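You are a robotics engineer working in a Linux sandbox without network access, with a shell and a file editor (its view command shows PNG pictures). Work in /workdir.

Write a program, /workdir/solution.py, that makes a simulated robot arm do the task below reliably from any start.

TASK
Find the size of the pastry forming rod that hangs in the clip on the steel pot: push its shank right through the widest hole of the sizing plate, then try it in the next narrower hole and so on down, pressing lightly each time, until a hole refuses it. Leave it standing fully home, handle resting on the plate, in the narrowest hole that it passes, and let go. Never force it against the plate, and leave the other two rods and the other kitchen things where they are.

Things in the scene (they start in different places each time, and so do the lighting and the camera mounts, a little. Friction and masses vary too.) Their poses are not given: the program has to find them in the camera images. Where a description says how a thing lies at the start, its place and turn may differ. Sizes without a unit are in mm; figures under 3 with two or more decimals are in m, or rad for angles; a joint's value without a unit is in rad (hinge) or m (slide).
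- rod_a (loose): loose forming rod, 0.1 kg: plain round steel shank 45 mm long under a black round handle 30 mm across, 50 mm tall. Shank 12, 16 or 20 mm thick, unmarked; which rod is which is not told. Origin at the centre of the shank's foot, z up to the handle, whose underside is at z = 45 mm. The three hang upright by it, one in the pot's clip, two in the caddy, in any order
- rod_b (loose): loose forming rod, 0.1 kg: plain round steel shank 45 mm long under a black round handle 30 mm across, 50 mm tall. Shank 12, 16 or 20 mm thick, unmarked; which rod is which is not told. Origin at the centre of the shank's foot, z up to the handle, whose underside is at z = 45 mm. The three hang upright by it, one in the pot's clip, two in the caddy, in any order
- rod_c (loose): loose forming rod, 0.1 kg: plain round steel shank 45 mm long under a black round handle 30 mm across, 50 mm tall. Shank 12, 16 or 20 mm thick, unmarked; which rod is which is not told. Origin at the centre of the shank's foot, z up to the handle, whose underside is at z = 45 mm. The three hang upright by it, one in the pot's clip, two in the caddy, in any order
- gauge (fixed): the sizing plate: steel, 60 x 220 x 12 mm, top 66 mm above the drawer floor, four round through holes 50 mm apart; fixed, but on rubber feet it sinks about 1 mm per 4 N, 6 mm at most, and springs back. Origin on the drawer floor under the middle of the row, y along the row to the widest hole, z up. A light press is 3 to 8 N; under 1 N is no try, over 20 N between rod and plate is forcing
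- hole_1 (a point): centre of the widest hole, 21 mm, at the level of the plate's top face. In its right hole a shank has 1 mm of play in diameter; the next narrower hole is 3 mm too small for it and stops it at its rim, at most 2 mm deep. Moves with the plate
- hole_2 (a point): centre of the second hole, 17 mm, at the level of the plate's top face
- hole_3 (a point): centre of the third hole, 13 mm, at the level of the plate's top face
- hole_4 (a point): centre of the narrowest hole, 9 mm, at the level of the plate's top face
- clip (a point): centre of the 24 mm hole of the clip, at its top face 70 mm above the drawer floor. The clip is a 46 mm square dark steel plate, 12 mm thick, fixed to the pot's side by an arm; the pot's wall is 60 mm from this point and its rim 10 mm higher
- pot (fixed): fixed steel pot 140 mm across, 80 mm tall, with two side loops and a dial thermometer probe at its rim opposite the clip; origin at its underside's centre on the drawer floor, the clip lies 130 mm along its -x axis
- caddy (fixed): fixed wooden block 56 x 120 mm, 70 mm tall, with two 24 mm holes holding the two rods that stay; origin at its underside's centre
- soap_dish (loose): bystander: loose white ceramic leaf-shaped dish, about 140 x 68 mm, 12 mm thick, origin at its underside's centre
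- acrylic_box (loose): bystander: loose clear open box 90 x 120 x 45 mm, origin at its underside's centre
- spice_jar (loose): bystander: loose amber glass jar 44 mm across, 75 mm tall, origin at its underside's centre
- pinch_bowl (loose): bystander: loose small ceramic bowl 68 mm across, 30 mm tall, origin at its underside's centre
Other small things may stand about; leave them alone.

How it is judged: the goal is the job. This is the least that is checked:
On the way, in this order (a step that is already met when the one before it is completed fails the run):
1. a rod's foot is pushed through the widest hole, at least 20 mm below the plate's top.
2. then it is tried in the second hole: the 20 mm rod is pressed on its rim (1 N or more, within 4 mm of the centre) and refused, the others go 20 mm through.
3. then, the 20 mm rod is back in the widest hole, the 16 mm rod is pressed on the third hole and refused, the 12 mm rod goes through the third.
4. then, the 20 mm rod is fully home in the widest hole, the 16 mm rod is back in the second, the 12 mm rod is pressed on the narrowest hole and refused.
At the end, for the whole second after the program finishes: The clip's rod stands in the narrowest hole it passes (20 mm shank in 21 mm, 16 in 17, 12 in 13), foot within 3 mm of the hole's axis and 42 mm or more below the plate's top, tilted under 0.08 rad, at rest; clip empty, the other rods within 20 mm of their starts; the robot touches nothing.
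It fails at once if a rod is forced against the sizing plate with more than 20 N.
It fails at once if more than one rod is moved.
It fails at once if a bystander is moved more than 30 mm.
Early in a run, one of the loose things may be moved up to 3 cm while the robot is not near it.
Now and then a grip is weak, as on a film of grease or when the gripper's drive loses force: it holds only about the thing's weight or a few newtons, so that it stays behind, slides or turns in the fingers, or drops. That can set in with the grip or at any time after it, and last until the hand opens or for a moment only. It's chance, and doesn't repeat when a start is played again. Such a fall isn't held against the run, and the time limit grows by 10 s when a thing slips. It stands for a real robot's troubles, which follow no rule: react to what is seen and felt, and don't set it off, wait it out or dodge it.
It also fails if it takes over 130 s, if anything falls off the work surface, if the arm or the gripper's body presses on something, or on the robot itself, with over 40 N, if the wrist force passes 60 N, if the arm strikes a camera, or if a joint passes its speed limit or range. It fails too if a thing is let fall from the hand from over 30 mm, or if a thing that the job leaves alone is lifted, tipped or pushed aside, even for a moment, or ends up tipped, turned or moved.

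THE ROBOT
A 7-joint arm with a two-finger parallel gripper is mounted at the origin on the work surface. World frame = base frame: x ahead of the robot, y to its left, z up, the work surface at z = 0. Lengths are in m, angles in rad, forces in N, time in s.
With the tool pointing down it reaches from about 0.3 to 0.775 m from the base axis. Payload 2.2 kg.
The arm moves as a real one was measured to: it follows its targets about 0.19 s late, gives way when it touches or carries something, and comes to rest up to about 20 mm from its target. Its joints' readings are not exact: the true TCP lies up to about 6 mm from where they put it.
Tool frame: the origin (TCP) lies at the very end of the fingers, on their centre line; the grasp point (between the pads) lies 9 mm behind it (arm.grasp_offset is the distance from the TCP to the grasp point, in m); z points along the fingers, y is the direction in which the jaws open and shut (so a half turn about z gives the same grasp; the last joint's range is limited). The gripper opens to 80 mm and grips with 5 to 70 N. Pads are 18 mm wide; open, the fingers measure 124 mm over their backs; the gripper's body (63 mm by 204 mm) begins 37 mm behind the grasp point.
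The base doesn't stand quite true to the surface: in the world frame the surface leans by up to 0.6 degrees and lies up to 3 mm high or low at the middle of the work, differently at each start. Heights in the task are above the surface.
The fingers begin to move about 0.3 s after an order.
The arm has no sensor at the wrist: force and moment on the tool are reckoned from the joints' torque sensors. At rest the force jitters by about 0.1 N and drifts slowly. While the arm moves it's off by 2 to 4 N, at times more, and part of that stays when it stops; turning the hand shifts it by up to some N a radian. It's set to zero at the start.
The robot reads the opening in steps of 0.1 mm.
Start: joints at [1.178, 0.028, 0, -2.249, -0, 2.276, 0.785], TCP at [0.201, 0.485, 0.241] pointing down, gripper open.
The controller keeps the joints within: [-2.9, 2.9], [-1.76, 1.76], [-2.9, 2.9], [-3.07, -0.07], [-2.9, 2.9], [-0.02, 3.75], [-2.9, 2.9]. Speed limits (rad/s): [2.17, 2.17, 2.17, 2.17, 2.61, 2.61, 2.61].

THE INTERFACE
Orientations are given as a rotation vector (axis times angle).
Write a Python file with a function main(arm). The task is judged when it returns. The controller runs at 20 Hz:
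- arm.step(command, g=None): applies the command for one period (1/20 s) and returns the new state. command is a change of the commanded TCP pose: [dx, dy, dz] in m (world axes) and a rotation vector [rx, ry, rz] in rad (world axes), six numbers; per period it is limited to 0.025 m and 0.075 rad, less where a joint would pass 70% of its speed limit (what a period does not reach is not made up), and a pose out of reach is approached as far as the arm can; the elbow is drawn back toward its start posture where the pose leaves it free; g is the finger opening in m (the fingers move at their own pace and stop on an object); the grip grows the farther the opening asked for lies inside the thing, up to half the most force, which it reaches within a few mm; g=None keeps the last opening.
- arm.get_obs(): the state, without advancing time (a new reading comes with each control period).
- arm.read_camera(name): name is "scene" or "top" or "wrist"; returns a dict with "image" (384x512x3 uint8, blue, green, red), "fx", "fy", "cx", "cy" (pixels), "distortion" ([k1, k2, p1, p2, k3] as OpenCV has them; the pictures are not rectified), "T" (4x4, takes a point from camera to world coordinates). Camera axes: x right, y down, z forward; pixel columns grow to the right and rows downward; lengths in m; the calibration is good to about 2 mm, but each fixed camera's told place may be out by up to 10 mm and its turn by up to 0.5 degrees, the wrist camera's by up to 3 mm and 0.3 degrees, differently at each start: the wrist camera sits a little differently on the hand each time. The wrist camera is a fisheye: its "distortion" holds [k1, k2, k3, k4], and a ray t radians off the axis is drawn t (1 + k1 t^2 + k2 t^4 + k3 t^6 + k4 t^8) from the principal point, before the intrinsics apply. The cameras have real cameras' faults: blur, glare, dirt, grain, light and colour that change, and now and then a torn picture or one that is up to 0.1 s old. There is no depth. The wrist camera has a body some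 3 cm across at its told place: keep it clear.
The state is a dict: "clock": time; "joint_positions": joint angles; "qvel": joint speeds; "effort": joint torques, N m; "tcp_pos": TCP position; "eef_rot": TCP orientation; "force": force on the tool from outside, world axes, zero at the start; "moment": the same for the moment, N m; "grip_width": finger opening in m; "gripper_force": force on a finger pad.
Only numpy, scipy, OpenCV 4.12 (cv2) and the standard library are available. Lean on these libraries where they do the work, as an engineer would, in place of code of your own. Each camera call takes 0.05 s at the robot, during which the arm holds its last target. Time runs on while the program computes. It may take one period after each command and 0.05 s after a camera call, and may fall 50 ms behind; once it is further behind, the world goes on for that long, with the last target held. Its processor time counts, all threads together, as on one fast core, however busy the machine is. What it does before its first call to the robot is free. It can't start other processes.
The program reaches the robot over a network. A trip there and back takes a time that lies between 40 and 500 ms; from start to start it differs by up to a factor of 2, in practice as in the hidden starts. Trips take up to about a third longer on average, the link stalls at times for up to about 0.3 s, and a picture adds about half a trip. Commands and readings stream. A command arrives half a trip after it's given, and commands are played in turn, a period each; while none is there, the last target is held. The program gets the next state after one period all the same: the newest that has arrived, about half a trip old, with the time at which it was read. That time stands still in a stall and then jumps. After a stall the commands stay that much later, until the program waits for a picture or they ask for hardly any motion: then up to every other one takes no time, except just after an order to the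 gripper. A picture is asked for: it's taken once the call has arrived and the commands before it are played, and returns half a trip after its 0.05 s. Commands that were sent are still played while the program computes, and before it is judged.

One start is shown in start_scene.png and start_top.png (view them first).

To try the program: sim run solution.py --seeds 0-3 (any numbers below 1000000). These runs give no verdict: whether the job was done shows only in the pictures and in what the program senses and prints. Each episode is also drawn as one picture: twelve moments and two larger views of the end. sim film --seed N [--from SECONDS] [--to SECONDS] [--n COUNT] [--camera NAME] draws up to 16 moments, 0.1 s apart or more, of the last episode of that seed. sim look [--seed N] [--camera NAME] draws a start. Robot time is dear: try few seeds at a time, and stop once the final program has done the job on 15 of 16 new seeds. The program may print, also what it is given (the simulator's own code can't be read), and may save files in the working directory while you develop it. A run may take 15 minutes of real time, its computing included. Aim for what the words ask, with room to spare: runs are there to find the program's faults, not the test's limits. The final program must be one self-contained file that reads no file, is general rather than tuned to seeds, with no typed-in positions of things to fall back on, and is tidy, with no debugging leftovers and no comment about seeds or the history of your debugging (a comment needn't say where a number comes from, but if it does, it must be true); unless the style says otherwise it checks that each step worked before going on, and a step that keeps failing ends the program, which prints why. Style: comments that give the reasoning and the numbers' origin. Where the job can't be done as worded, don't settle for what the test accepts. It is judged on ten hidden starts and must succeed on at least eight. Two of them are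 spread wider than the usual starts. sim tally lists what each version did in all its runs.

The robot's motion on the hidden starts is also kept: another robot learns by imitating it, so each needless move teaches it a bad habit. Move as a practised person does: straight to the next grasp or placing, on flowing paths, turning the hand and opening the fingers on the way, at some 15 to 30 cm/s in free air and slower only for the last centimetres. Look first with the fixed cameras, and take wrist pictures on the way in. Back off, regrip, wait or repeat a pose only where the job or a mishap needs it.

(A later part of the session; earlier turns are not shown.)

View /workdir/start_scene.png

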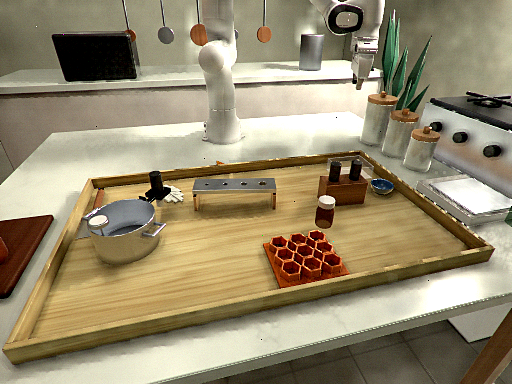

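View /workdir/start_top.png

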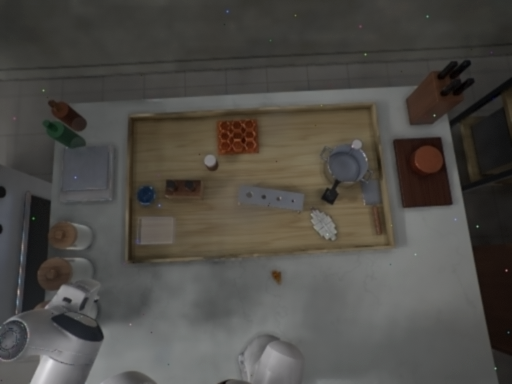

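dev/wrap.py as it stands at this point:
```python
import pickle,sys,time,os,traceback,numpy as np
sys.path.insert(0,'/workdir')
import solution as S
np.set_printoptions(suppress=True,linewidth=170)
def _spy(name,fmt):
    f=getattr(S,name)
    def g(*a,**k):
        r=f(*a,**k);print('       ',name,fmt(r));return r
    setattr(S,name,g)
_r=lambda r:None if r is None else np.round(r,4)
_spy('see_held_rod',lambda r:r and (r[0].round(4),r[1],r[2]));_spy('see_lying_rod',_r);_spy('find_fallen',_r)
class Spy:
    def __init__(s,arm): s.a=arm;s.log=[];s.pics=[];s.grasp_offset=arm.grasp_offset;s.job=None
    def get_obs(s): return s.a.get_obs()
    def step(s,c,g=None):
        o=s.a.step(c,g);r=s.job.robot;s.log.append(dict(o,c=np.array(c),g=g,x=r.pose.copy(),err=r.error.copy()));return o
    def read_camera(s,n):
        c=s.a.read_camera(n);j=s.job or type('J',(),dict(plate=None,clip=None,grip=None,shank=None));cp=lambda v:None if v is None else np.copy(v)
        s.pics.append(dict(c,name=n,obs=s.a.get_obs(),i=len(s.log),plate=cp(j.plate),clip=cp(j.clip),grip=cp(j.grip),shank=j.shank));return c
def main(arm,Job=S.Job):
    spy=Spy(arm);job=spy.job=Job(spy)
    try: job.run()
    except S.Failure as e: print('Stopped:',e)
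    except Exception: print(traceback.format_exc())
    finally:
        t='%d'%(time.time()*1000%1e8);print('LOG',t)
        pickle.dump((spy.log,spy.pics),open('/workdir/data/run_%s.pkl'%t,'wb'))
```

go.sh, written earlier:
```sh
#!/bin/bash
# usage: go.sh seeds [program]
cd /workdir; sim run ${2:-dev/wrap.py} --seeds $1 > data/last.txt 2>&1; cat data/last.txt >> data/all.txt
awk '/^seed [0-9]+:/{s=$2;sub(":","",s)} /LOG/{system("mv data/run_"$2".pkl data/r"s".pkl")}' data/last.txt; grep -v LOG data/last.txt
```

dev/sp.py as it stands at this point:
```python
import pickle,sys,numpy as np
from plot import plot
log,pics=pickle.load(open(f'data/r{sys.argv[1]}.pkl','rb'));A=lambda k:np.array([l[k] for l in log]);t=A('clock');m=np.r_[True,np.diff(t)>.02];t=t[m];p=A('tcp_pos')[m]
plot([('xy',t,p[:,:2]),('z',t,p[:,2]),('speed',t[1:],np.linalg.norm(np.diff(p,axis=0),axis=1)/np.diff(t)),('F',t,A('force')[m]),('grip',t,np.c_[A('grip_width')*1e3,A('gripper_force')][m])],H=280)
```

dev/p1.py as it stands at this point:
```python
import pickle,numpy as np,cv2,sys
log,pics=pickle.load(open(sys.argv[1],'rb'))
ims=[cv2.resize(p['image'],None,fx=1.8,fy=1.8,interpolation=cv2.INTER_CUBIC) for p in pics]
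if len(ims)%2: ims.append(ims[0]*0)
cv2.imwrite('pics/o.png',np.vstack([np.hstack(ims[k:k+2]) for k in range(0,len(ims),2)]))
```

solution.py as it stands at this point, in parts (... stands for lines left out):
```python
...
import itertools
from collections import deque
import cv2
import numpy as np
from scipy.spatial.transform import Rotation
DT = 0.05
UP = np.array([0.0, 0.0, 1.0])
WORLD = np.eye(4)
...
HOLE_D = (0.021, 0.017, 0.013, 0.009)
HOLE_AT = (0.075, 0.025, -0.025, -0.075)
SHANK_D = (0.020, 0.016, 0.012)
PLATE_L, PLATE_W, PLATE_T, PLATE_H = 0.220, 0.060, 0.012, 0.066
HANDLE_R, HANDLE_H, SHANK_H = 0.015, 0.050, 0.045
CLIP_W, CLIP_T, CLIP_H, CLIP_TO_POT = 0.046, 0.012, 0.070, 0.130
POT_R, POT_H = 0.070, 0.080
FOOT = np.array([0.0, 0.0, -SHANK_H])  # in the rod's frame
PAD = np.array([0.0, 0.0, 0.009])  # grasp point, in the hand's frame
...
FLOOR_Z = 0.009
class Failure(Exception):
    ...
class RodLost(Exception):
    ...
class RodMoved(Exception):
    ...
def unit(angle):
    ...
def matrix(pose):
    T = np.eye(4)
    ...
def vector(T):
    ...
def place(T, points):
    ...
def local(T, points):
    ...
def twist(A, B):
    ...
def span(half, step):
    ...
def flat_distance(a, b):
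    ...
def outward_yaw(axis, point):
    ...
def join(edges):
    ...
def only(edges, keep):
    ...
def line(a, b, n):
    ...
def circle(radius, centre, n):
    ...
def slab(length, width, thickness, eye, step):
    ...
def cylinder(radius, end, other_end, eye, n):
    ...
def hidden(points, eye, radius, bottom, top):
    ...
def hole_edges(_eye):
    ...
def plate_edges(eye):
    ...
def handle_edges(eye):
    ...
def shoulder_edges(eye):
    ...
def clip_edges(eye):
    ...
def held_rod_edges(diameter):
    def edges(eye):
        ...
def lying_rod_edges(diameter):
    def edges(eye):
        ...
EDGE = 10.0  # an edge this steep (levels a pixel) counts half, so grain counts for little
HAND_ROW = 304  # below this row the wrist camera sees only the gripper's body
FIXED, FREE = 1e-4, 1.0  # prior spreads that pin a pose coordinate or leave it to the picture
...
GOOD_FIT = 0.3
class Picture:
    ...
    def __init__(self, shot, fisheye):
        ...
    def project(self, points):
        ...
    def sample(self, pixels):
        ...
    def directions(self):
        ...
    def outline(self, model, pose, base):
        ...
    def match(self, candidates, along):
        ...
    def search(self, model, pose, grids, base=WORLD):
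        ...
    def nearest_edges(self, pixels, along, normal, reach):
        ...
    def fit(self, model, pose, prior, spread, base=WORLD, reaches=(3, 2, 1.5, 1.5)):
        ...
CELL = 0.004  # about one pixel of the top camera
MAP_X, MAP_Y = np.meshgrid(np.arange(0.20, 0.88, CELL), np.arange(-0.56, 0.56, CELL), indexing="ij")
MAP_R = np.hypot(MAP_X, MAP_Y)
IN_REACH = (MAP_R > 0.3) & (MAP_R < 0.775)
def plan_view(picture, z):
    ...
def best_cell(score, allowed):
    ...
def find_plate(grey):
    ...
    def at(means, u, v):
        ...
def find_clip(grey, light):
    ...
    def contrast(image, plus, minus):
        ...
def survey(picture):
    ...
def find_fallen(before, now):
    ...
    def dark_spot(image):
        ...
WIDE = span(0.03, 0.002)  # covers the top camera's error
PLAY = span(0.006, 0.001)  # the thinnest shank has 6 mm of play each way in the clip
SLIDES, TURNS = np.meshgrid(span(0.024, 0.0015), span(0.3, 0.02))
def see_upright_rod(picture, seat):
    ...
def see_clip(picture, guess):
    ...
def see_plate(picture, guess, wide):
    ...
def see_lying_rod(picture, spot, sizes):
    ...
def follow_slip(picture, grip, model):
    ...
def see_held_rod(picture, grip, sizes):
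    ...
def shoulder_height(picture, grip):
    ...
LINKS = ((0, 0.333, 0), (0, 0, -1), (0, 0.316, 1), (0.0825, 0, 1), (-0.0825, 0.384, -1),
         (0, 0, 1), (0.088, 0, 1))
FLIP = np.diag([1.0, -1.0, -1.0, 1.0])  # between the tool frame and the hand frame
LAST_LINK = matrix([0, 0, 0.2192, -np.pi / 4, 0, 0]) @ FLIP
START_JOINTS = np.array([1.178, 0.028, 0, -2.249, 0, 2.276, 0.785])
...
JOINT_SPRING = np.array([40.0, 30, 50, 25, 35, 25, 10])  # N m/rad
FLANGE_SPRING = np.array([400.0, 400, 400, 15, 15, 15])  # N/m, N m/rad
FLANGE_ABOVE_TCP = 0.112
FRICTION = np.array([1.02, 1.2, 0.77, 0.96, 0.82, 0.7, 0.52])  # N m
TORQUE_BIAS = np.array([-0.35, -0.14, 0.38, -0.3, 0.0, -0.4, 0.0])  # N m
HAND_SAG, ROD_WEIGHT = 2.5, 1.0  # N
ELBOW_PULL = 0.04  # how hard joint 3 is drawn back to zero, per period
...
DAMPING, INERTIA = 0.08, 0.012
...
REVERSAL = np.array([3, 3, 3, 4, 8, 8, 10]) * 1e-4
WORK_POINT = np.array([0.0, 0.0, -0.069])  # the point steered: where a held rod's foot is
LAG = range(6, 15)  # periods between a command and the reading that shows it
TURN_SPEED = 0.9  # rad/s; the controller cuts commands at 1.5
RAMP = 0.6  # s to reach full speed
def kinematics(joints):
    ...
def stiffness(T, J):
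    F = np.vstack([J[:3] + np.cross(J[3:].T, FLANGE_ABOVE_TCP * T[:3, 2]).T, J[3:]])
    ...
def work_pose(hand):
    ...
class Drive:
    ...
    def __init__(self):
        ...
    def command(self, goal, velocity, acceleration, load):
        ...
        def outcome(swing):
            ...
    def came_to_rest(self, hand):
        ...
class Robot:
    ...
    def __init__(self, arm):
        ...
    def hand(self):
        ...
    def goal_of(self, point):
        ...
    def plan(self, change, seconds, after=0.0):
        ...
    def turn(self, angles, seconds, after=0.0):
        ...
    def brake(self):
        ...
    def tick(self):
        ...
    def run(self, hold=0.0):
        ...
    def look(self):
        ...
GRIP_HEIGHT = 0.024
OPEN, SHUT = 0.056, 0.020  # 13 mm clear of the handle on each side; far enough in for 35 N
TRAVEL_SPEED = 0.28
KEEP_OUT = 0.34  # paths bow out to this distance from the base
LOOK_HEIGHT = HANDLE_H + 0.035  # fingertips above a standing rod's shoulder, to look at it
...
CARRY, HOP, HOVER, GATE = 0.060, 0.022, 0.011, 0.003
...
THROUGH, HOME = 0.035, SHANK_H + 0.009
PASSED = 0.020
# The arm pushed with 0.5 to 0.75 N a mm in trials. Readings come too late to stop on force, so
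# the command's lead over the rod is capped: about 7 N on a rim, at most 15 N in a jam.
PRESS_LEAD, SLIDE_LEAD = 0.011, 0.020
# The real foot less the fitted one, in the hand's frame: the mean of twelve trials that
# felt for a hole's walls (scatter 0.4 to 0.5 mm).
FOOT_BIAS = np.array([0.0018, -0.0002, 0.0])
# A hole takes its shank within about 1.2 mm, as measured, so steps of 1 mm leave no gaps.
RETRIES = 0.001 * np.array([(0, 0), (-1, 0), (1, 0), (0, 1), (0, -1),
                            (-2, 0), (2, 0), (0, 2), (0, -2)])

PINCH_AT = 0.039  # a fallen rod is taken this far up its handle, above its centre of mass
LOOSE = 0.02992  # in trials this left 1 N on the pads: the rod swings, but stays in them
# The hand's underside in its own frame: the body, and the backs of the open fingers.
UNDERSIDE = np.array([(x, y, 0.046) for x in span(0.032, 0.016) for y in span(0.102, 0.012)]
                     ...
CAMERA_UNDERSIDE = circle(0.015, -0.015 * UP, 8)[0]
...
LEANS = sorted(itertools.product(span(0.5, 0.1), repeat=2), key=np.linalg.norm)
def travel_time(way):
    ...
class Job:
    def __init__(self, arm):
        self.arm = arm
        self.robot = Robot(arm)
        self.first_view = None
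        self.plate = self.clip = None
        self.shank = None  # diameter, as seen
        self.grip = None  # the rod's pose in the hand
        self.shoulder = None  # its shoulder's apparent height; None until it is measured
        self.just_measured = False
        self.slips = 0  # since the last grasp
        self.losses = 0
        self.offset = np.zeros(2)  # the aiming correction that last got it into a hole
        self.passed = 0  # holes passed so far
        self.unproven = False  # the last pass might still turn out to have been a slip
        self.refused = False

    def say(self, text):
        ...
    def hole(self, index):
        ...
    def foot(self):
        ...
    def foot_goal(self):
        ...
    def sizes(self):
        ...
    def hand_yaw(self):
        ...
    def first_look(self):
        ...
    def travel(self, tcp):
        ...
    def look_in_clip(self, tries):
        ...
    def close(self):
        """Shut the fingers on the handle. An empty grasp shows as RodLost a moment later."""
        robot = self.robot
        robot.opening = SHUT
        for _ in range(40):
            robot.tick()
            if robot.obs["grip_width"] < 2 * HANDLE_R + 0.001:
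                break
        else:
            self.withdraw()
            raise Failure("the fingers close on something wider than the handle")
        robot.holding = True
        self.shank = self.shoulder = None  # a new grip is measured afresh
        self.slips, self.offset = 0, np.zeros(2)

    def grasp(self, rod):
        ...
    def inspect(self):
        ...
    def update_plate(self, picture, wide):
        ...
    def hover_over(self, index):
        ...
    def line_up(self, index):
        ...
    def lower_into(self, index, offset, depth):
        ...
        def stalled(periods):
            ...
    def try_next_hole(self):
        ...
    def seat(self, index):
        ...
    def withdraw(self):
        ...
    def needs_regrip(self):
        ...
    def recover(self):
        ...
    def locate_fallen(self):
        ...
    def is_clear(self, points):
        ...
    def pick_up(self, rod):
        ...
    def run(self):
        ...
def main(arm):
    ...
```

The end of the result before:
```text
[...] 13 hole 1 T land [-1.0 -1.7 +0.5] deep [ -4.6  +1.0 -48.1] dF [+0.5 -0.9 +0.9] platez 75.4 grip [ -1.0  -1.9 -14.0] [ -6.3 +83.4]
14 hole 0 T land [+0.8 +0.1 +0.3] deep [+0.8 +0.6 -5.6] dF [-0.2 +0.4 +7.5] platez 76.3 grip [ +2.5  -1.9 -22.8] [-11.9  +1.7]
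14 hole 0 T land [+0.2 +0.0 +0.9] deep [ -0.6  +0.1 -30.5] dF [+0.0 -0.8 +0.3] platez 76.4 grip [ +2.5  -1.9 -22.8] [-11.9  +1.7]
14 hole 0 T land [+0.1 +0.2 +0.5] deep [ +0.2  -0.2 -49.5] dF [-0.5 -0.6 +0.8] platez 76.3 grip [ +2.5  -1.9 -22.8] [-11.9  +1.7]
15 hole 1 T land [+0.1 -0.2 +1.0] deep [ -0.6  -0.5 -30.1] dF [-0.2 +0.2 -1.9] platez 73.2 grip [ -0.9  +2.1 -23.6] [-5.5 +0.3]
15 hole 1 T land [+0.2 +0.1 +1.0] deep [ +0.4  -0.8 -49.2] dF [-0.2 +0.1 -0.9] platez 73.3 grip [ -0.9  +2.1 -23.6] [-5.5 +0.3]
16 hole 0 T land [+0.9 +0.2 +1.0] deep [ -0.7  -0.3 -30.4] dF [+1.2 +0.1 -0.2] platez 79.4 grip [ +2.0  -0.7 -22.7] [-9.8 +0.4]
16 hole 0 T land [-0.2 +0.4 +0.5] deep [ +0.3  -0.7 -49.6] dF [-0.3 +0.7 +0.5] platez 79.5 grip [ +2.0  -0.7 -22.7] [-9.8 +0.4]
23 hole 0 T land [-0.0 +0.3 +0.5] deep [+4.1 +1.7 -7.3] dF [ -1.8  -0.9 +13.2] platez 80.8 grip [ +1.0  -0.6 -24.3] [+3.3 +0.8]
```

```bash
cd /workdir && python3 - <<'E'
s=open('solution.py').read()
s=s.replace('''# A hole takes its shank within''','''# Under a press the hand gives away from the base, and most misses in trials were on that side.
FIRST_AIM = np.array([-0.0004, 0.0])
# A hole takes its shank within''')
s=s.replace("self.slips, self.offset = 0, np.zeros(2)","self.slips, self.offset = 0, FIRST_AIM")
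s=s.replace("self.offset = np.zeros(2)  # the aiming","self.offset = FIRST_AIM  # the aiming")
open('solution.py','w').write(s)
E
python3 -m pyflakes solution.py 2>&1 | head; awk 'length>101' solution.py; sim run solution.py --seeds 100-103
```

```text
    rod, quality = picture.fit(lying_rod_edges(size), rod, rod, (0.01, 0.01, 0.002, 0.2, FIXED, 0.05))
        view = self.plate[:3] + UP * CARRY - 0.035 * unit(self.hand_yaw()) + 0.03 * unit(self.plate[3])
seed 100: ran (32.42 s, 0.17 s of it while the program computed)
  peaks (forces smoothed over 0.04 s; joint_speed as a share of its limit): {'wrist_N': 5.47, 'joint_speed': 0.35}
  printed:
     16.5 s  21 mm hole: 22 mm deep at 0.7 N
     21.2 s  17 mm hole: 2 mm deep at 3.7 N
     28.1 s  21 mm hole: 49 mm deep at 5.4 N
     30.9 s  done: the 20 mm rod stands in the 21 mm hole
seed 101: ran (35.01 s, 0.28 s of it while the program computed)
  peaks (forces smoothed over 0.04 s; joint_speed as a share of its limit): {'wrist_N': 4.71, 'joint_speed': 0.32}
  printed:
     14.4 s  21 mm hole: 22 mm deep at -0.4 N
     19.3 s  17 mm hole: 24 mm deep at 0.5 N
     23.6 s  13 mm hole: 2 mm deep at 3.5 N
     30.9 s  17 mm hole: 47 mm deep at 3.1 N
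     33.6 s  done: the 16 mm rod stands in the 17 mm hole
seed 102: ran (38.51 s, 0.28 s of it while the program computed)
  peaks (forces smoothed over 0.04 s; joint_speed as a share of its limit): {'wrist_N': 5.91, 'joint_speed': 0.34}
  printed:
     14.8 s  21 mm hole: 22 mm deep at 1.9 N
     19.6 s  17 mm hole: 23 mm deep at 1.3 N
     24.6 s  13 mm hole: 24 mm deep at 0.6 N
     28.8 s  9 mm hole: 0 mm deep at 3.9 N
     34.4 s  13 mm hole: 47 mm deep at 5.7 N
     37.0 s  done: the 12 mm rod stands in the 13 mm hole
seed 103: ran (44.78 s, 0.23 s of it while the program computed)
  peaks (forces smoothed over 0.04 s; joint_speed as a share of its limit): {'wrist_N': 4.95, 'joint_speed': 0.37}
  printed:
     16.8 s  21 mm hole: 24 mm deep at -0.7 N
     22.6 s  17 mm hole: 21 mm deep at -0.8 N
     28.4 s  13 mm hole: 20 mm deep at -0.2 N
     33.3 s  9 mm hole: 1 mm deep at 3.8 N
     40.4 s  13 mm hole: 48 mm deep at 4.7 N
     43.2 s  done: the 12 mm rod stands in the 13 mm hole
seed 100 drawn, picture: /workdir/pics/film_85_100.png
seed 101 drawn, picture: /workdir/pics/film_85_101.png
seed 102 drawn, picture: /workdir/pics/film_85_102.png
seed 103 drawn, picture: /workdir/pics/film_85_103.png
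4 run
```

View /workdir/pics/film_85_100.png

View /workdir/pics/film_85_103.png

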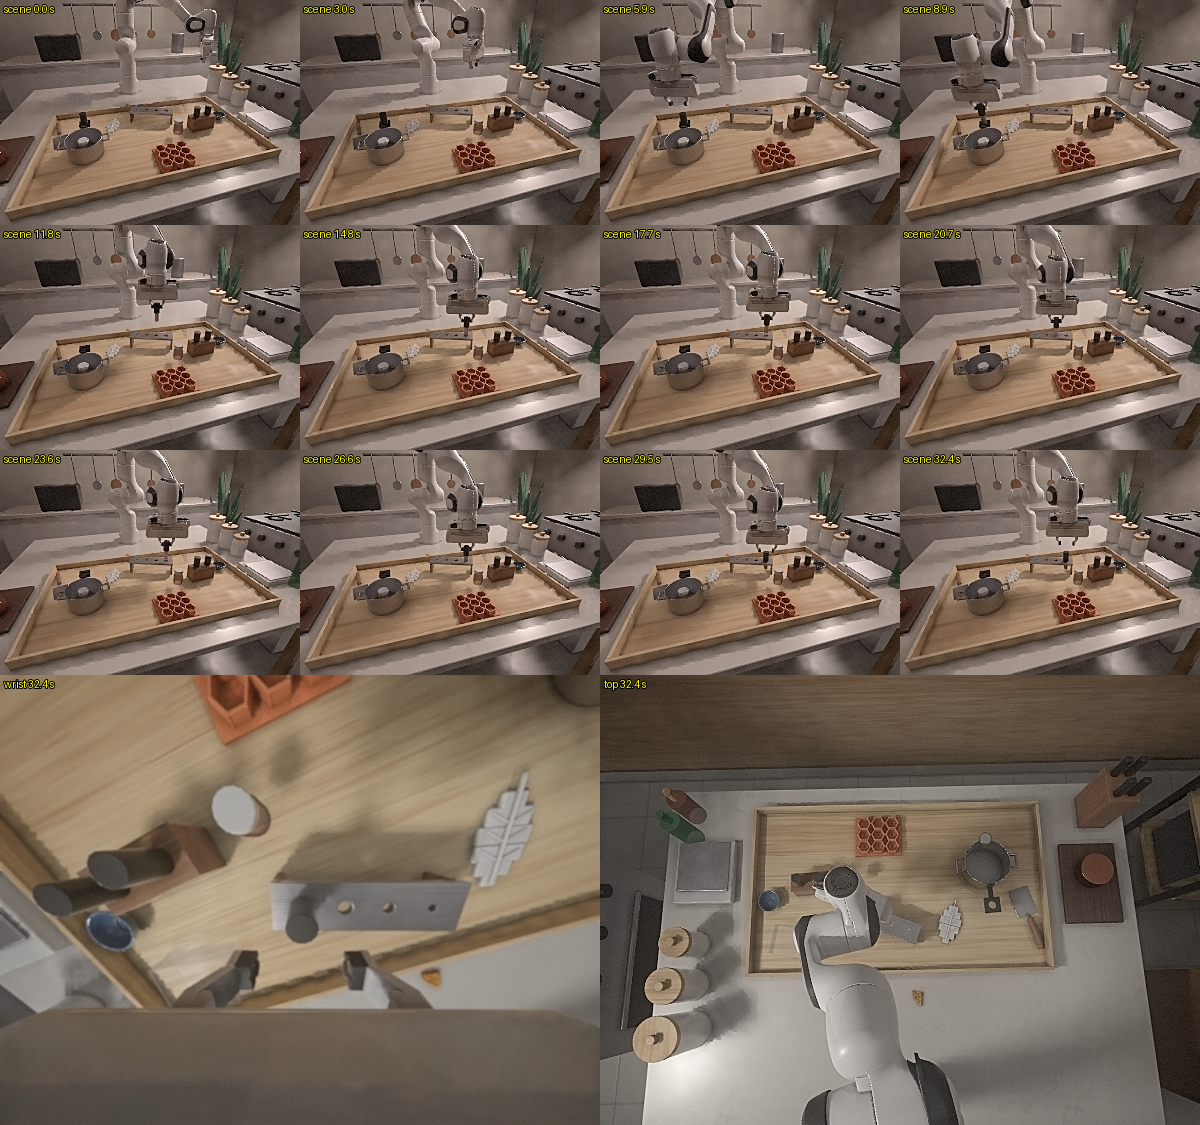

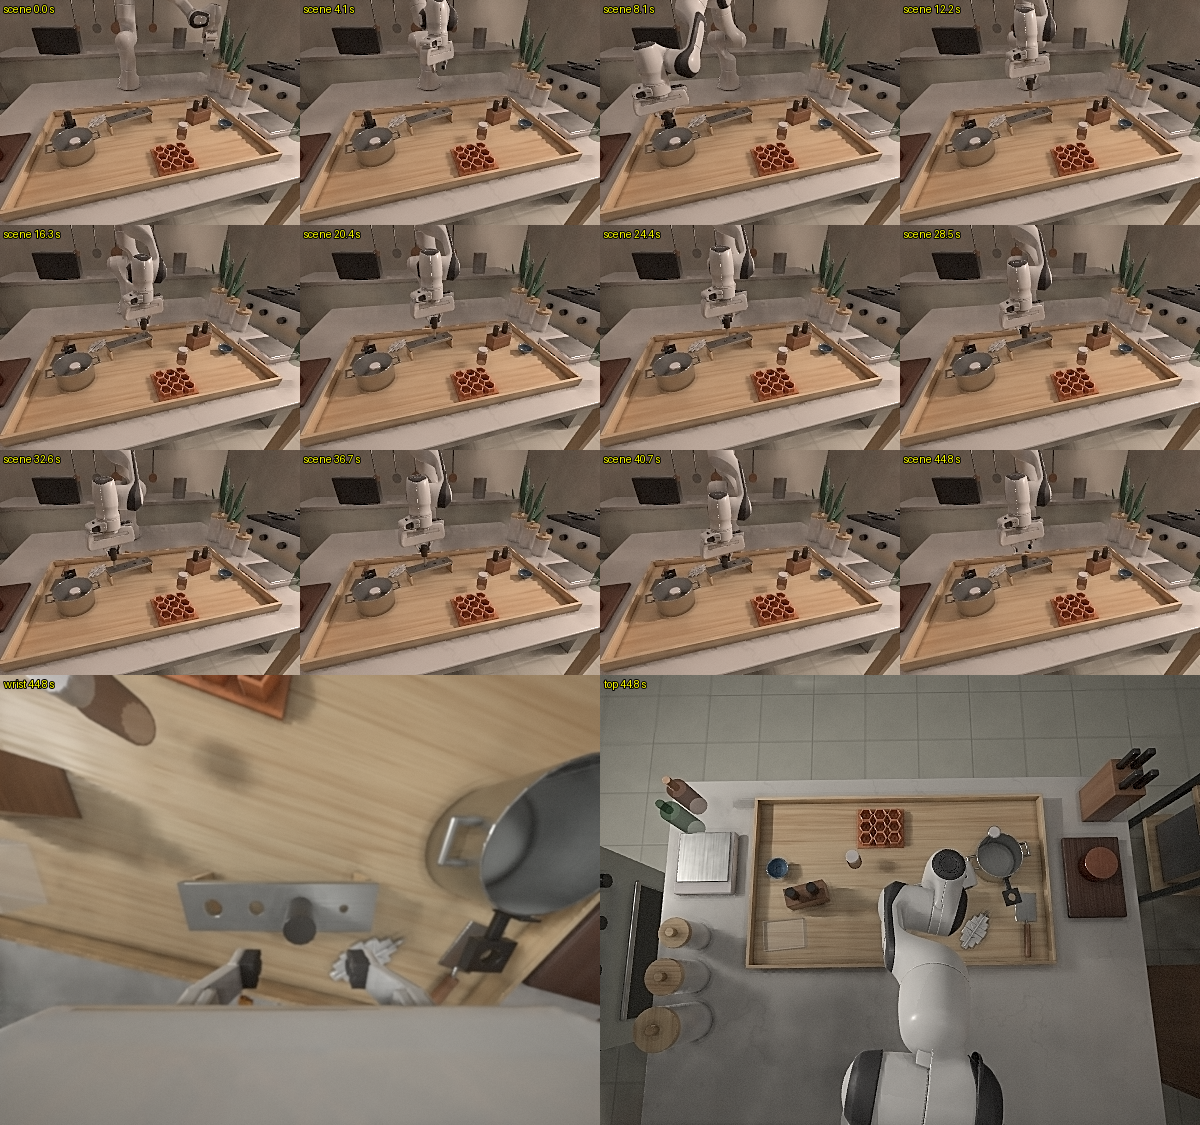

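```bash
cd /workdir && sim run solution.py --seeds 104-109
```

```text
seed 104: ran (32.47 s, 0.34 s of it while the program computed)
  peaks (forces smoothed over 0.04 s; joint_speed as a share of its limit): {'wrist_N': 6.3, 'joint_speed': 0.35}
  printed:
      7.5 s  the rod has left the fingers
     18.7 s  21 mm hole: 25 mm deep at -0.1 N
     22.9 s  17 mm hole: 3 mm deep at 3.7 N
     28.4 s  21 mm hole: 50 mm deep at 6.1 N
     31.0 s  done: the 20 mm rod stands in the 21 mm hole
seed 105: ran (36.63 s, 0.22 s of it while the program computed)
  peaks (forces smoothed over 0.04 s; joint_speed as a share of its limit): {'wrist_N': 6.09, 'joint_speed': 0.35}
  printed:
     16.4 s  21 mm hole: 22 mm deep at 1.6 N
     21.5 s  17 mm hole: 22 mm deep at 0.9 N
     26.1 s  13 mm hole: 2 mm deep at 3.5 N
     32.4 s  17 mm hole: 48 mm deep at 4.3 N
     35.1 s  done: the 16 mm rod stands in the 17 mm hole
seed 106: ran (33.27 s, 0.28 s of it while the program computed)
  peaks (forces smoothed over 0.04 s; joint_speed as a share of its limit): {'wrist_N': 5.5, 'joint_speed': 0.34}
  printed:
     14.6 s  21 mm hole: 23 mm deep at 0.3 N
     19.5 s  17 mm hole: 24 mm deep at 0.9 N
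     23.6 s  13 mm hole: 2 mm deep at 3.9 N
     29.2 s  17 mm hole: 48 mm deep at 6.2 N
     31.8 s  done: the 16 mm rod stands in the 17 mm hole
seed 107: ran (39.13 s, 0.25 s of it while the program computed)
  peaks (forces smoothed over 0.04 s; joint_speed as a share of its limit): {'wrist_N': 5.7, 'joint_speed': 0.4}
  printed:
     15.5 s  21 mm hole: 25 mm deep at -1.0 N
     20.4 s  17 mm hole: 22 mm deep at 0.4 N
     25.3 s  13 mm hole: 25 mm deep at 0.2 N
     29.4 s  9 mm hole: 1 mm deep at 4.2 N
     35.1 s  13 mm hole: 48 mm deep at 5.5 N
     37.7 s  done: the 12 mm rod stands in the 13 mm hole
seed 108: ran (44.74 s, 0.23 s of it while the program computed)
  peaks (forces smoothed over 0.04 s; joint_speed as a share of its limit): {'wrist_N': 5.77, 'joint_speed': 0.38}
  printed:
     17.3 s  21 mm hole: 21 mm deep at -0.0 N
     22.8 s  17 mm hole: 21 mm deep at 0.1 N
     28.4 s  13 mm hole: 21 mm deep at 0.9 N
     33.2 s  9 mm hole: 2 mm deep at 3.6 N
     40.2 s  13 mm hole: 47 mm deep at 3.6 N
     43.2 s  done: the 12 mm rod stands in the 13 mm hole
seed 109: ran (81.8 s, 0.23 s of it while the program computed)
  peaks (forces smoothed over 0.04 s; joint_speed as a share of its limit): {'wrist_N': 6.06, 'joint_speed': 0.37}
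  printed:
     11.7 s  the rod has slipped in the fingers: +0 mm, -0.03 rad
     16.5 s  21 mm hole: 23 mm deep at -0.5 N
     21.3 s  17 mm hole: 3 mm deep at 5.2 N
     25.3 s  17 mm hole: 3 mm deep at 7.7 N
     29.5 s  17 mm hole: 3 mm deep at 7.9 N
     34.2 s  17 mm hole: 22 mm deep at 2.5 N
     38.9 s  13 mm hole: 1 mm deep at 5.1 N
     43.1 s  13 mm hole: 1 mm deep at 8.0 N
     46.9 s  13 mm hole: 1 mm deep at 6.9 N
     51.0 s  13 mm hole: 2 mm deep at 7.9 N
     54.8 s  13 mm hole: 1 mm deep at 6.8 N
     59.1 s  13 mm hole: 2 mm deep at 8.7 N
     63.0 s  13 mm hole: 1 mm deep at 7.2 N
     66.8 s  13 mm hole: 1 mm deep at 6.3 N
     70.9 s  13 mm hole: 1 mm deep at 6.4 N
     77.5 s  17 mm hole: 47 mm deep at 3.6 N
     80.3 s  done: the 16 mm rod stands in the 17 mm hole
seed 104 drawn, picture: /workdir/pics/film_91_104.png
seed 105 drawn, picture: /workdir/pics/film_91_105.png
seed 106 drawn, picture: /workdir/pics/film_91_106.png
seed 107 drawn, picture: /workdir/pics/film_91_107.png
seed 108 drawn, picture: /workdir/pics/film_91_108.png
seed 109 drawn, picture: /workdir/pics/film_91_109.png
6 run
```

View /workdir/pics/film_91_109.png

```bash
cd /workdir && sim film --seed 109 --from 10.6 --to 12.1 --n 4 --camera wrist; cat > dev/short.py <<'E'
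import sys
sys.path.insert(0,'/workdir/dev')
import wrap
from wrap import S
class Job(S.Job):
    def try_next_hole(s):
        for _ in range(4): s.robot.look()
        s.line_up(0); raise S.Failure('short')
def main(arm): wrap.main(arm,Job)
E
cp pics/part_*_109.png pics/p109.png; dev/go.sh 109 dev/short.py
```

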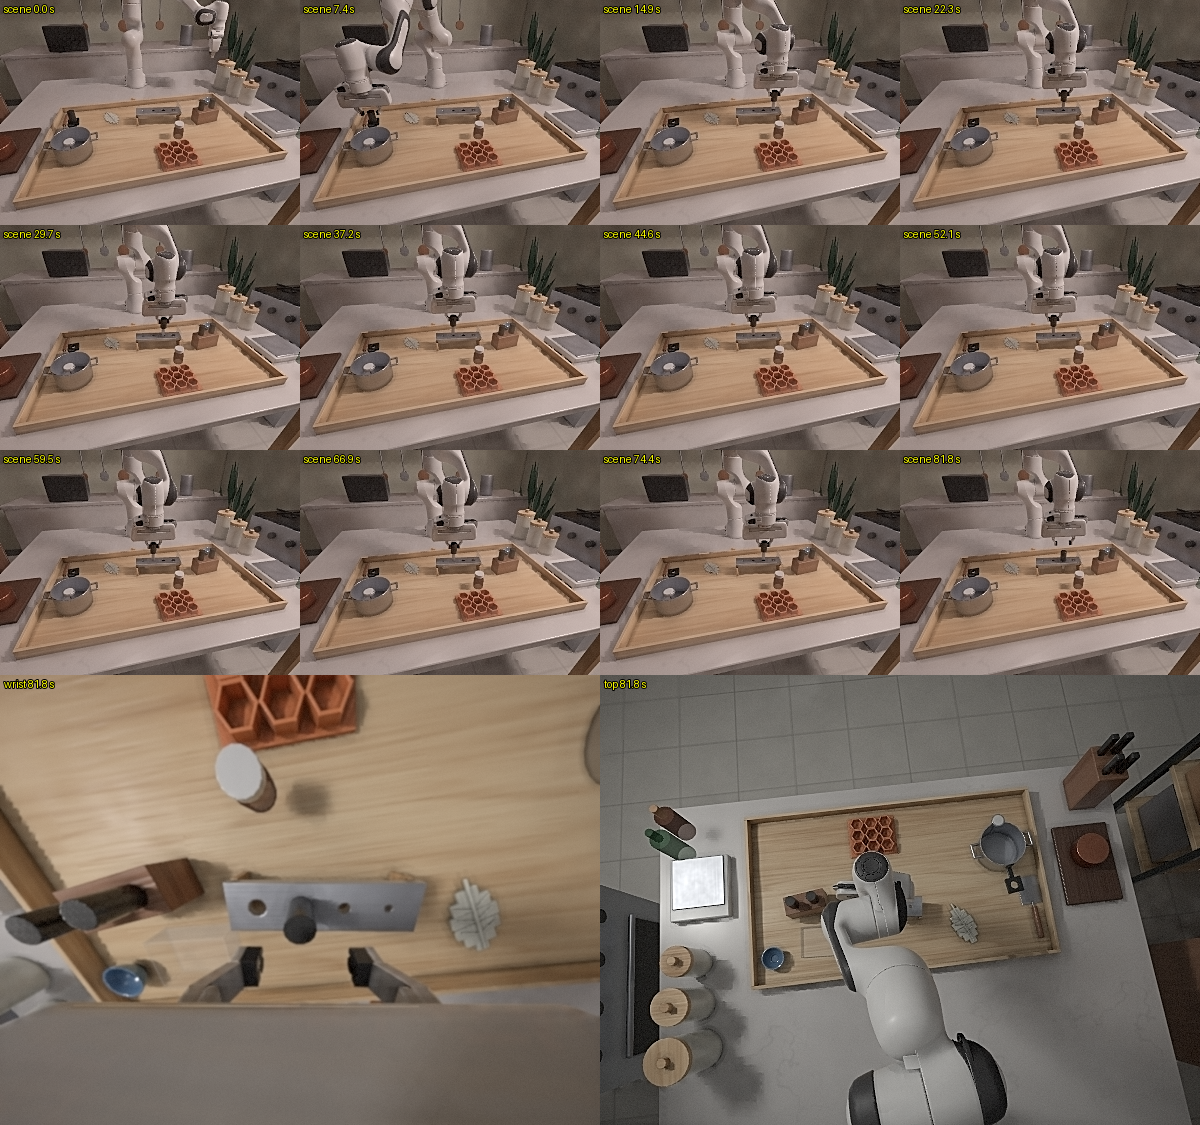

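```text
picture: /workdir/pics/part_1_109.png
seed 109: ran (18.59 s, 0.32 s of it while the program computed)
  peaks (forces smoothed over 0.04 s; joint_speed as a share of its limit): {'wrist_N': 1.87, 'joint_speed': 0.37}
  printed:
            see_held_rod (array([ 0.001 , -0.003 , -0.0239, -0.0011, -0.0051,  0.0022]), 0.02, None)
    Stopped: short
seed 109 drawn, picture: /workdir/pics/film_92_109.png
1 run
```

```bash
cd /workdir && cat > dev/sz.py <<'E'
import pickle,numpy as np,sys,cv2
sys.path.insert(0,'.');import solution as S
np.set_printoptions(suppress=True,precision=1,floatmode='fixed',sign='+')
log,pics=pickle.load(open(f'data/r{sys.argv[1]}.pkl','rb'))
r=S.Robot.__new__(S.Robot);r.obs=pics[0]['obs'];m=np.linalg.inv(r.hand)@pics[0]['T']
P=[p for p in pics if p['grip'] is not None];g0=P[0]['grip'];rows=[]
for p in P[:5]:
    pic=S.Picture(p,True);pic.hand=pic.T@np.linalg.inv(m)
    g,_=pic.search(S.handle_edges,g0,[[0],S.span(0.006,0.0005)],pic.hand)
    ims=[]
    crop=lambda:cv2.resize(p['image'][150:300,206:306],None,fx=4,fy=4,interpolation=cv2.INTER_CUBIC)
    ims.append(crop())
    for s in S.SHANK_D:
        seen,q=S.follow_slip(pic,g,S.held_rod_edges(s));print(s,'q %.2f'%q,seen[:3]*1e3,seen[4:]*1e3,end=' | ')
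        im=crop()
        for u in pic.outline(S.held_rod_edges(s),seen,pic.hand)[1]: cv2.circle(im,tuple(((u-[206,150]+.5)*4).astype(int).tolist()),1,(0,0,255),-1)
        ims.append(im)
    print();rows.append(np.hstack(ims))
cv2.imwrite('pics/o.png',np.vstack(rows[:2]))
E
python3 dev/sz.py 109
```

View /workdir/pics/o.png

```text
0.02 q 0.46 [ +1.1  -3.0 -23.7] [-4.4 +5.9] | 0.016 q 0.34 [ +1.1  -3.8 -24.4] [-6.4 -9.1] | 0.012 q 0.49 [ +2.2  -3.2 -23.5] [ -4.3 -34.3] | 
0.02 q 0.45 [ +1.1  -3.0 -23.7] [-4.4 +5.3] | 0.016 q 0.34 [ +1.1  -3.8 -24.5] [-6.4 -9.4] | 0.012 q 0.49 [ +2.2  -3.2 -23.5] [ -4.3 -34.1] | 
0.02 q 0.47 [ +1.1  -3.0 -23.7] [-4.4 +5.6] | 0.016 q 0.35 [ +1.1  -3.8 -24.5] [-6.3 -9.1] | 0.012 q 0.48 [ +2.2  -3.2 -23.5] [ -4.3 -34.2] | 
0.02 q 0.48 [ +1.1  -3.0 -23.7] [-4.4 +5.9] | 0.016 q 0.34 [ +1.0  -3.8 -24.6] [-6.4 -9.5] | 0.012 q 0.49 [ +2.2  -3.2 -23.5] [ -4.3 -34.5] | 
0.02 q 0.46 [ +1.1  -3.0 -23.7] [-4.4 +6.4] | 0.016 q 0.35 [ +1.0  -3.8 -24.6] [-6.4 -9.8] | 0.012 q 0.49 [ +2.2  -3.2 -23.4] [ -4.3 -34.3] |
```

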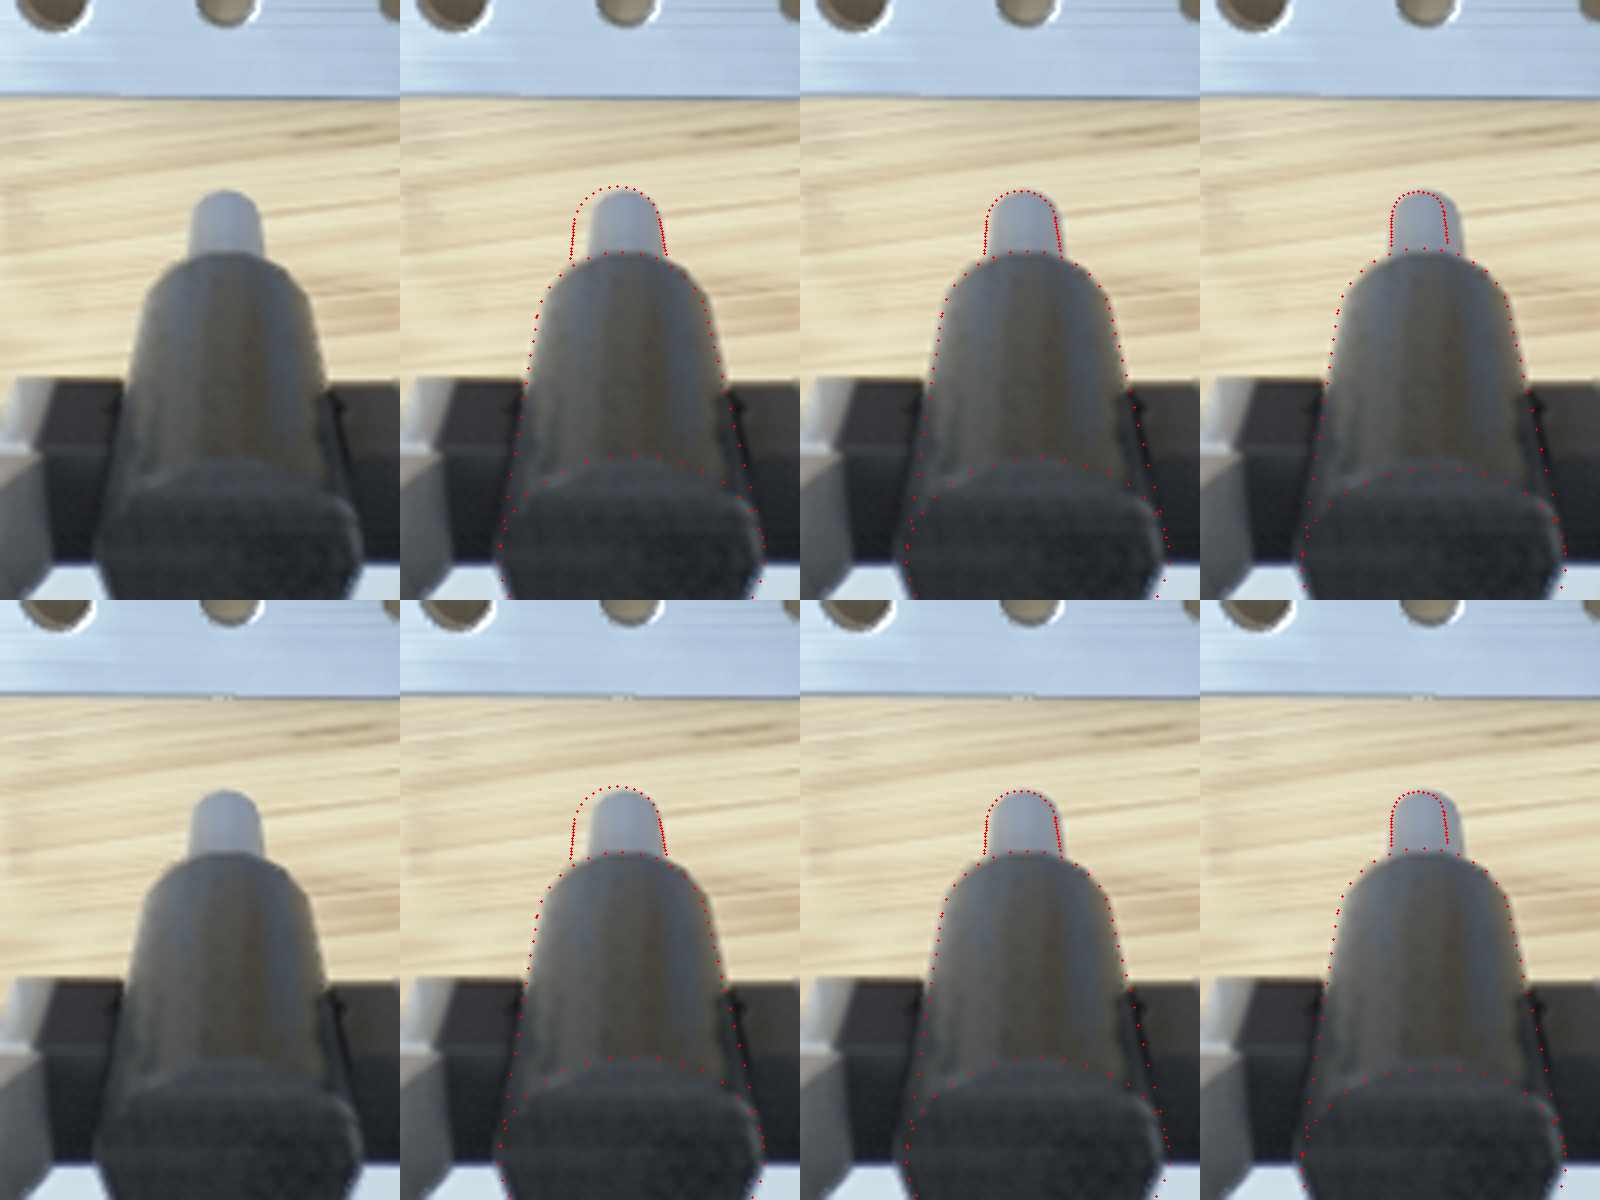

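```bash
cd /workdir && ls data/*.pkl | tr '\n' ' '; cat > dev/sz2.py <<'E'
import pickle,numpy as np,sys,cv2,glob,re
sys.path.insert(0,'.');import solution as S
np.set_printoptions(suppress=True,precision=1,floatmode='fixed',sign='+',linewidth=200)
def cases():
  for f in sorted(glob.glob('data/r[0-9]*.pkl'),key=lambda f:int(re.findall(r'\d+',f)[0])):
    try: log,pics=pickle.load(open(f,'rb'))
    except Exception: continue
    if 'shank' not in pics[0]: continue
    W=[p for p in pics if p['name']=='wrist']
    r=S.Robot.__new__(S.Robot);r.obs=W[0]['obs'];m=np.linalg.inv(r.hand)@W[0]['T']
    for p in W:
      if p['grip'] is None or len(p['grip'])!=6 or p['obs']['grip_width']>0.031 or p['obs']['grip_width']<0.028: continue
      pic=S.Picture(p,True);pic.hand=pic.T@np.linalg.inv(m)
      if pic.hand[2,3]<0.19: continue
      yield f[6:-4],p,pic
if __name__=='__main__':
  for name,p,pic in cases():
    g,_=pic.search(S.handle_edges,p['grip'],[[0],S.span(0.006,0.0005)],pic.hand)
    print('%4s t%5.1f pad %.1f'%(name,p['obs']['clock'],p['obs']['gripper_force']),end=' ')
    for s in S.SHANK_D:
        seen,q=S.follow_slip(pic,g,S.held_rod_edges(s));print('%.2f'%q,end=' ')
    print('|',end=' ');best=[]
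    for s in S.SHANK_D:
        def shank(eye):
            e=S.cylinder(s/2,-S.SHANK_H,-0.02,eye,16);return S.only(e,~S.hidden(e[0],eye,S.HANDLE_R+.001,0,S.HANDLE_H))
        h,sc=pic.search(shank,g,[S.span(.003,.0005),S.span(.003,.00025)],pic.hand)
        h,q=pic.fit(shank,h,h,(.003,.003,1e-4,1e-4,1e-4,1e-4),pic.hand,reaches=(1.5,1.5))
        print('%.2f/%.2f'%(sc,q),end=' ');best.append((q,(h-g)[:2]*1e3,s))
    print(max(best,key=lambda b:b[0])[1:],g[:3]*1e3,g[4:]*1e3)
E
python3 dev/sz2.py
```

```text
data/exp1.pkl data/exp2.pkl data/exp3_7307695.pkl data/exp3_7310895.pkl data/exp3_7311295.pkl data/exp3_7313495.pkl data/p1.pkl data/p10.pkl data/p11.pkl data/p12.pkl data/p2.pkl data/p3.pkl data/p4.pkl data/p5.pkl data/p6.pkl data/p7.pkl data/p8.pkl data/p9.pkl data/r1.pkl data/r10.pkl data/r109.pkl data/r11.pkl data/r12.pkl data/r13.pkl data/r14.pkl data/r15.pkl data/r16.pkl data/r17.pkl data/r18.pkl data/r19.pkl data/r2.pkl data/r20.pkl data/r21.pkl data/r22.pkl data/r23.pkl data/r24.pkl data/r25.pkl data/r26.pkl data/r27.pkl data/r3.pkl data/r4.pkl data/r5.pkl data/r6.pkl data/r7.pkl data/r8.pkl data/r9.pkl data/s0.pkl data/s1.pkl data/s10.pkl data/s11.pkl data/s12.pkl data/s13.pkl data/s14.pkl data/s15.pkl data/s16.pkl data/s17.pkl data/s18.pkl data/s19.pkl data/s2.pkl data/s20.pkl data/s21.pkl data/s22.pkl data/s23.pkl data/s3.pkl data/s4.pkl data/s5.pkl data/s6.pkl data/s7.pkl data/s8.pkl data/s9.pkl   17 t 11.2 pad 35.0 0.62 0.33 0.40 | 0.95/0.96 0.91/0.61 0.71/0.33 (array([-0.2, -0.5]), 0.02) [ +3.1  +0.1 -23.4] [-2.8 +0.8]
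  18 t 10.6 pad 35.0 0.42 0.70 0.33 | 0.72/0.27 0.95/0.95 0.89/0.55 (array([+0.0, -1.0]), 0.016) [ +1.9  -0.6 -23.2] [-2.3 +0.4]
  19 t 36.8 pad 35.0 0.34 0.73 0.47 | 0.48/0.46 0.91/0.94 0.87/0.61 (array([+0.5, -0.3]), 0.016) [ +0.0  +1.5 -30.0] [+0.0 +0.0]
  19 t 50.3 pad 35.0 0.42 0.68 0.37 | 0.65/0.47 0.95/0.94 0.90/0.34 (array([-0.1, +0.3]), 0.016) [ -0.2  +1.0 -24.6] [+0.5 -1.0]
  20 t 33.4 pad 35.0 0.47 0.48 0.46 | -0.31/0.15 -0.24/0.14 -0.20/0.17 (array([+0.0, +2.6]), 0.012) [ +0.0  +1.5 -30.0] [+0.0 +0.0]
  20 t 46.4 pad 33.9 0.45 0.62 0.37 | 0.42/0.43 0.79/0.85 0.65/0.45 (array([-0.9, -0.4]), 0.016) [ -0.6  -0.1 -25.5] [+12.0  +5.8]
  20 t 55.5 pad 33.9 0.46 0.59 0.40 | 0.46/0.41 0.77/0.80 0.66/0.36 (array([+0.2, -0.6]), 0.016) [ -0.1  +0.1 -26.3] [+11.5  +4.6]
  20 t 70.4 pad 35.0 0.46 0.63 0.41 | 0.16/0.33 0.56/0.63 0.57/0.34 (array([-2.5, -0.4]), 0.016) [ -1.0  -0.3 -26.6] [+8.7 +5.3]
  23 t 16.6 pad 35.0 0.56 0.46 0.35 | 0.84/0.79 0.78/0.43 0.57/0.33 (array([-0.1, +0.5]), 0.02) [ +1.4  -0.6 -24.9] [-2.4 +1.0]
  24 t 10.7 pad 35.0 0.26 0.28 0.35 | 0.08/0.06 0.09/0.07 0.24/0.15 (array([+0.8, -0.7]), 0.012) [ -0.9  +2.1 -25.0] [-6.9 +5.7]
  25 t 10.4 pad 34.9 0.34 0.52 0.68 | 0.35/0.45 0.43/0.50 0.90/0.93 (array([-0.7, -1.1]), 0.012) [ +3.0  +1.3 -23.6] [-2.4 +0.6]
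  26 t 10.0 pad 34.9 0.38 0.64 0.43 | 0.62/0.54 0.95/0.95 0.88/0.56 (array([-0.7, -1.5]), 0.016) [ +2.0  +0.3 -24.9] [-4.1 +2.9]
  27 t 11.4 pad 35.0 0.64 0.40 0.27 | 0.64/0.76 0.78/0.52 0.44/0.49 (array([+0.5, +0.1]), 0.02) [ +1.5  -2.3 -23.9] [-2.5 +1.1]
 109 t 11.7 pad 34.8 0.46 0.34 0.49 | 0.64/0.55 0.94/0.94 0.87/0.34 (array([+0.6, -2.2]), 0.016) [ +1.1  -2.8 -24.0] [-2.5 +0.7]
 109 t 12.7 pad 34.8 0.48 0.39 0.51 | 0.62/0.53 0.94/0.95 0.85/0.51 (array([+0.8, -1.9]), 0.016) [ +1.0  -3.0 -23.9] [-5.1 +2.2]
 109 t 13.5 pad 34.8 0.49 0.40 0.51 | 0.63/0.56 0.94/0.94 0.85/0.36 (array([+0.8, -1.9]), 0.016) [ +1.0  -3.0 -23.9] [-5.1 +2.2]
 109 t 14.3 pad 34.8 0.49 0.40 0.50 | 0.62/0.57 0.95/0.95 0.86/0.36 (array([+0.8, -1.9]), 0.016) [ +1.0  -3.0 -23.9] [-5.1 +2.2]
 109 t 15.1 pad 34.8 0.49 0.39 0.52 | 0.63/0.54 0.94/0.95 0.85/0.51 (array([+0.8, -1.9]), 0.016) [ +1.0  -3.0 -23.9] [-5.1 +2.2]
```

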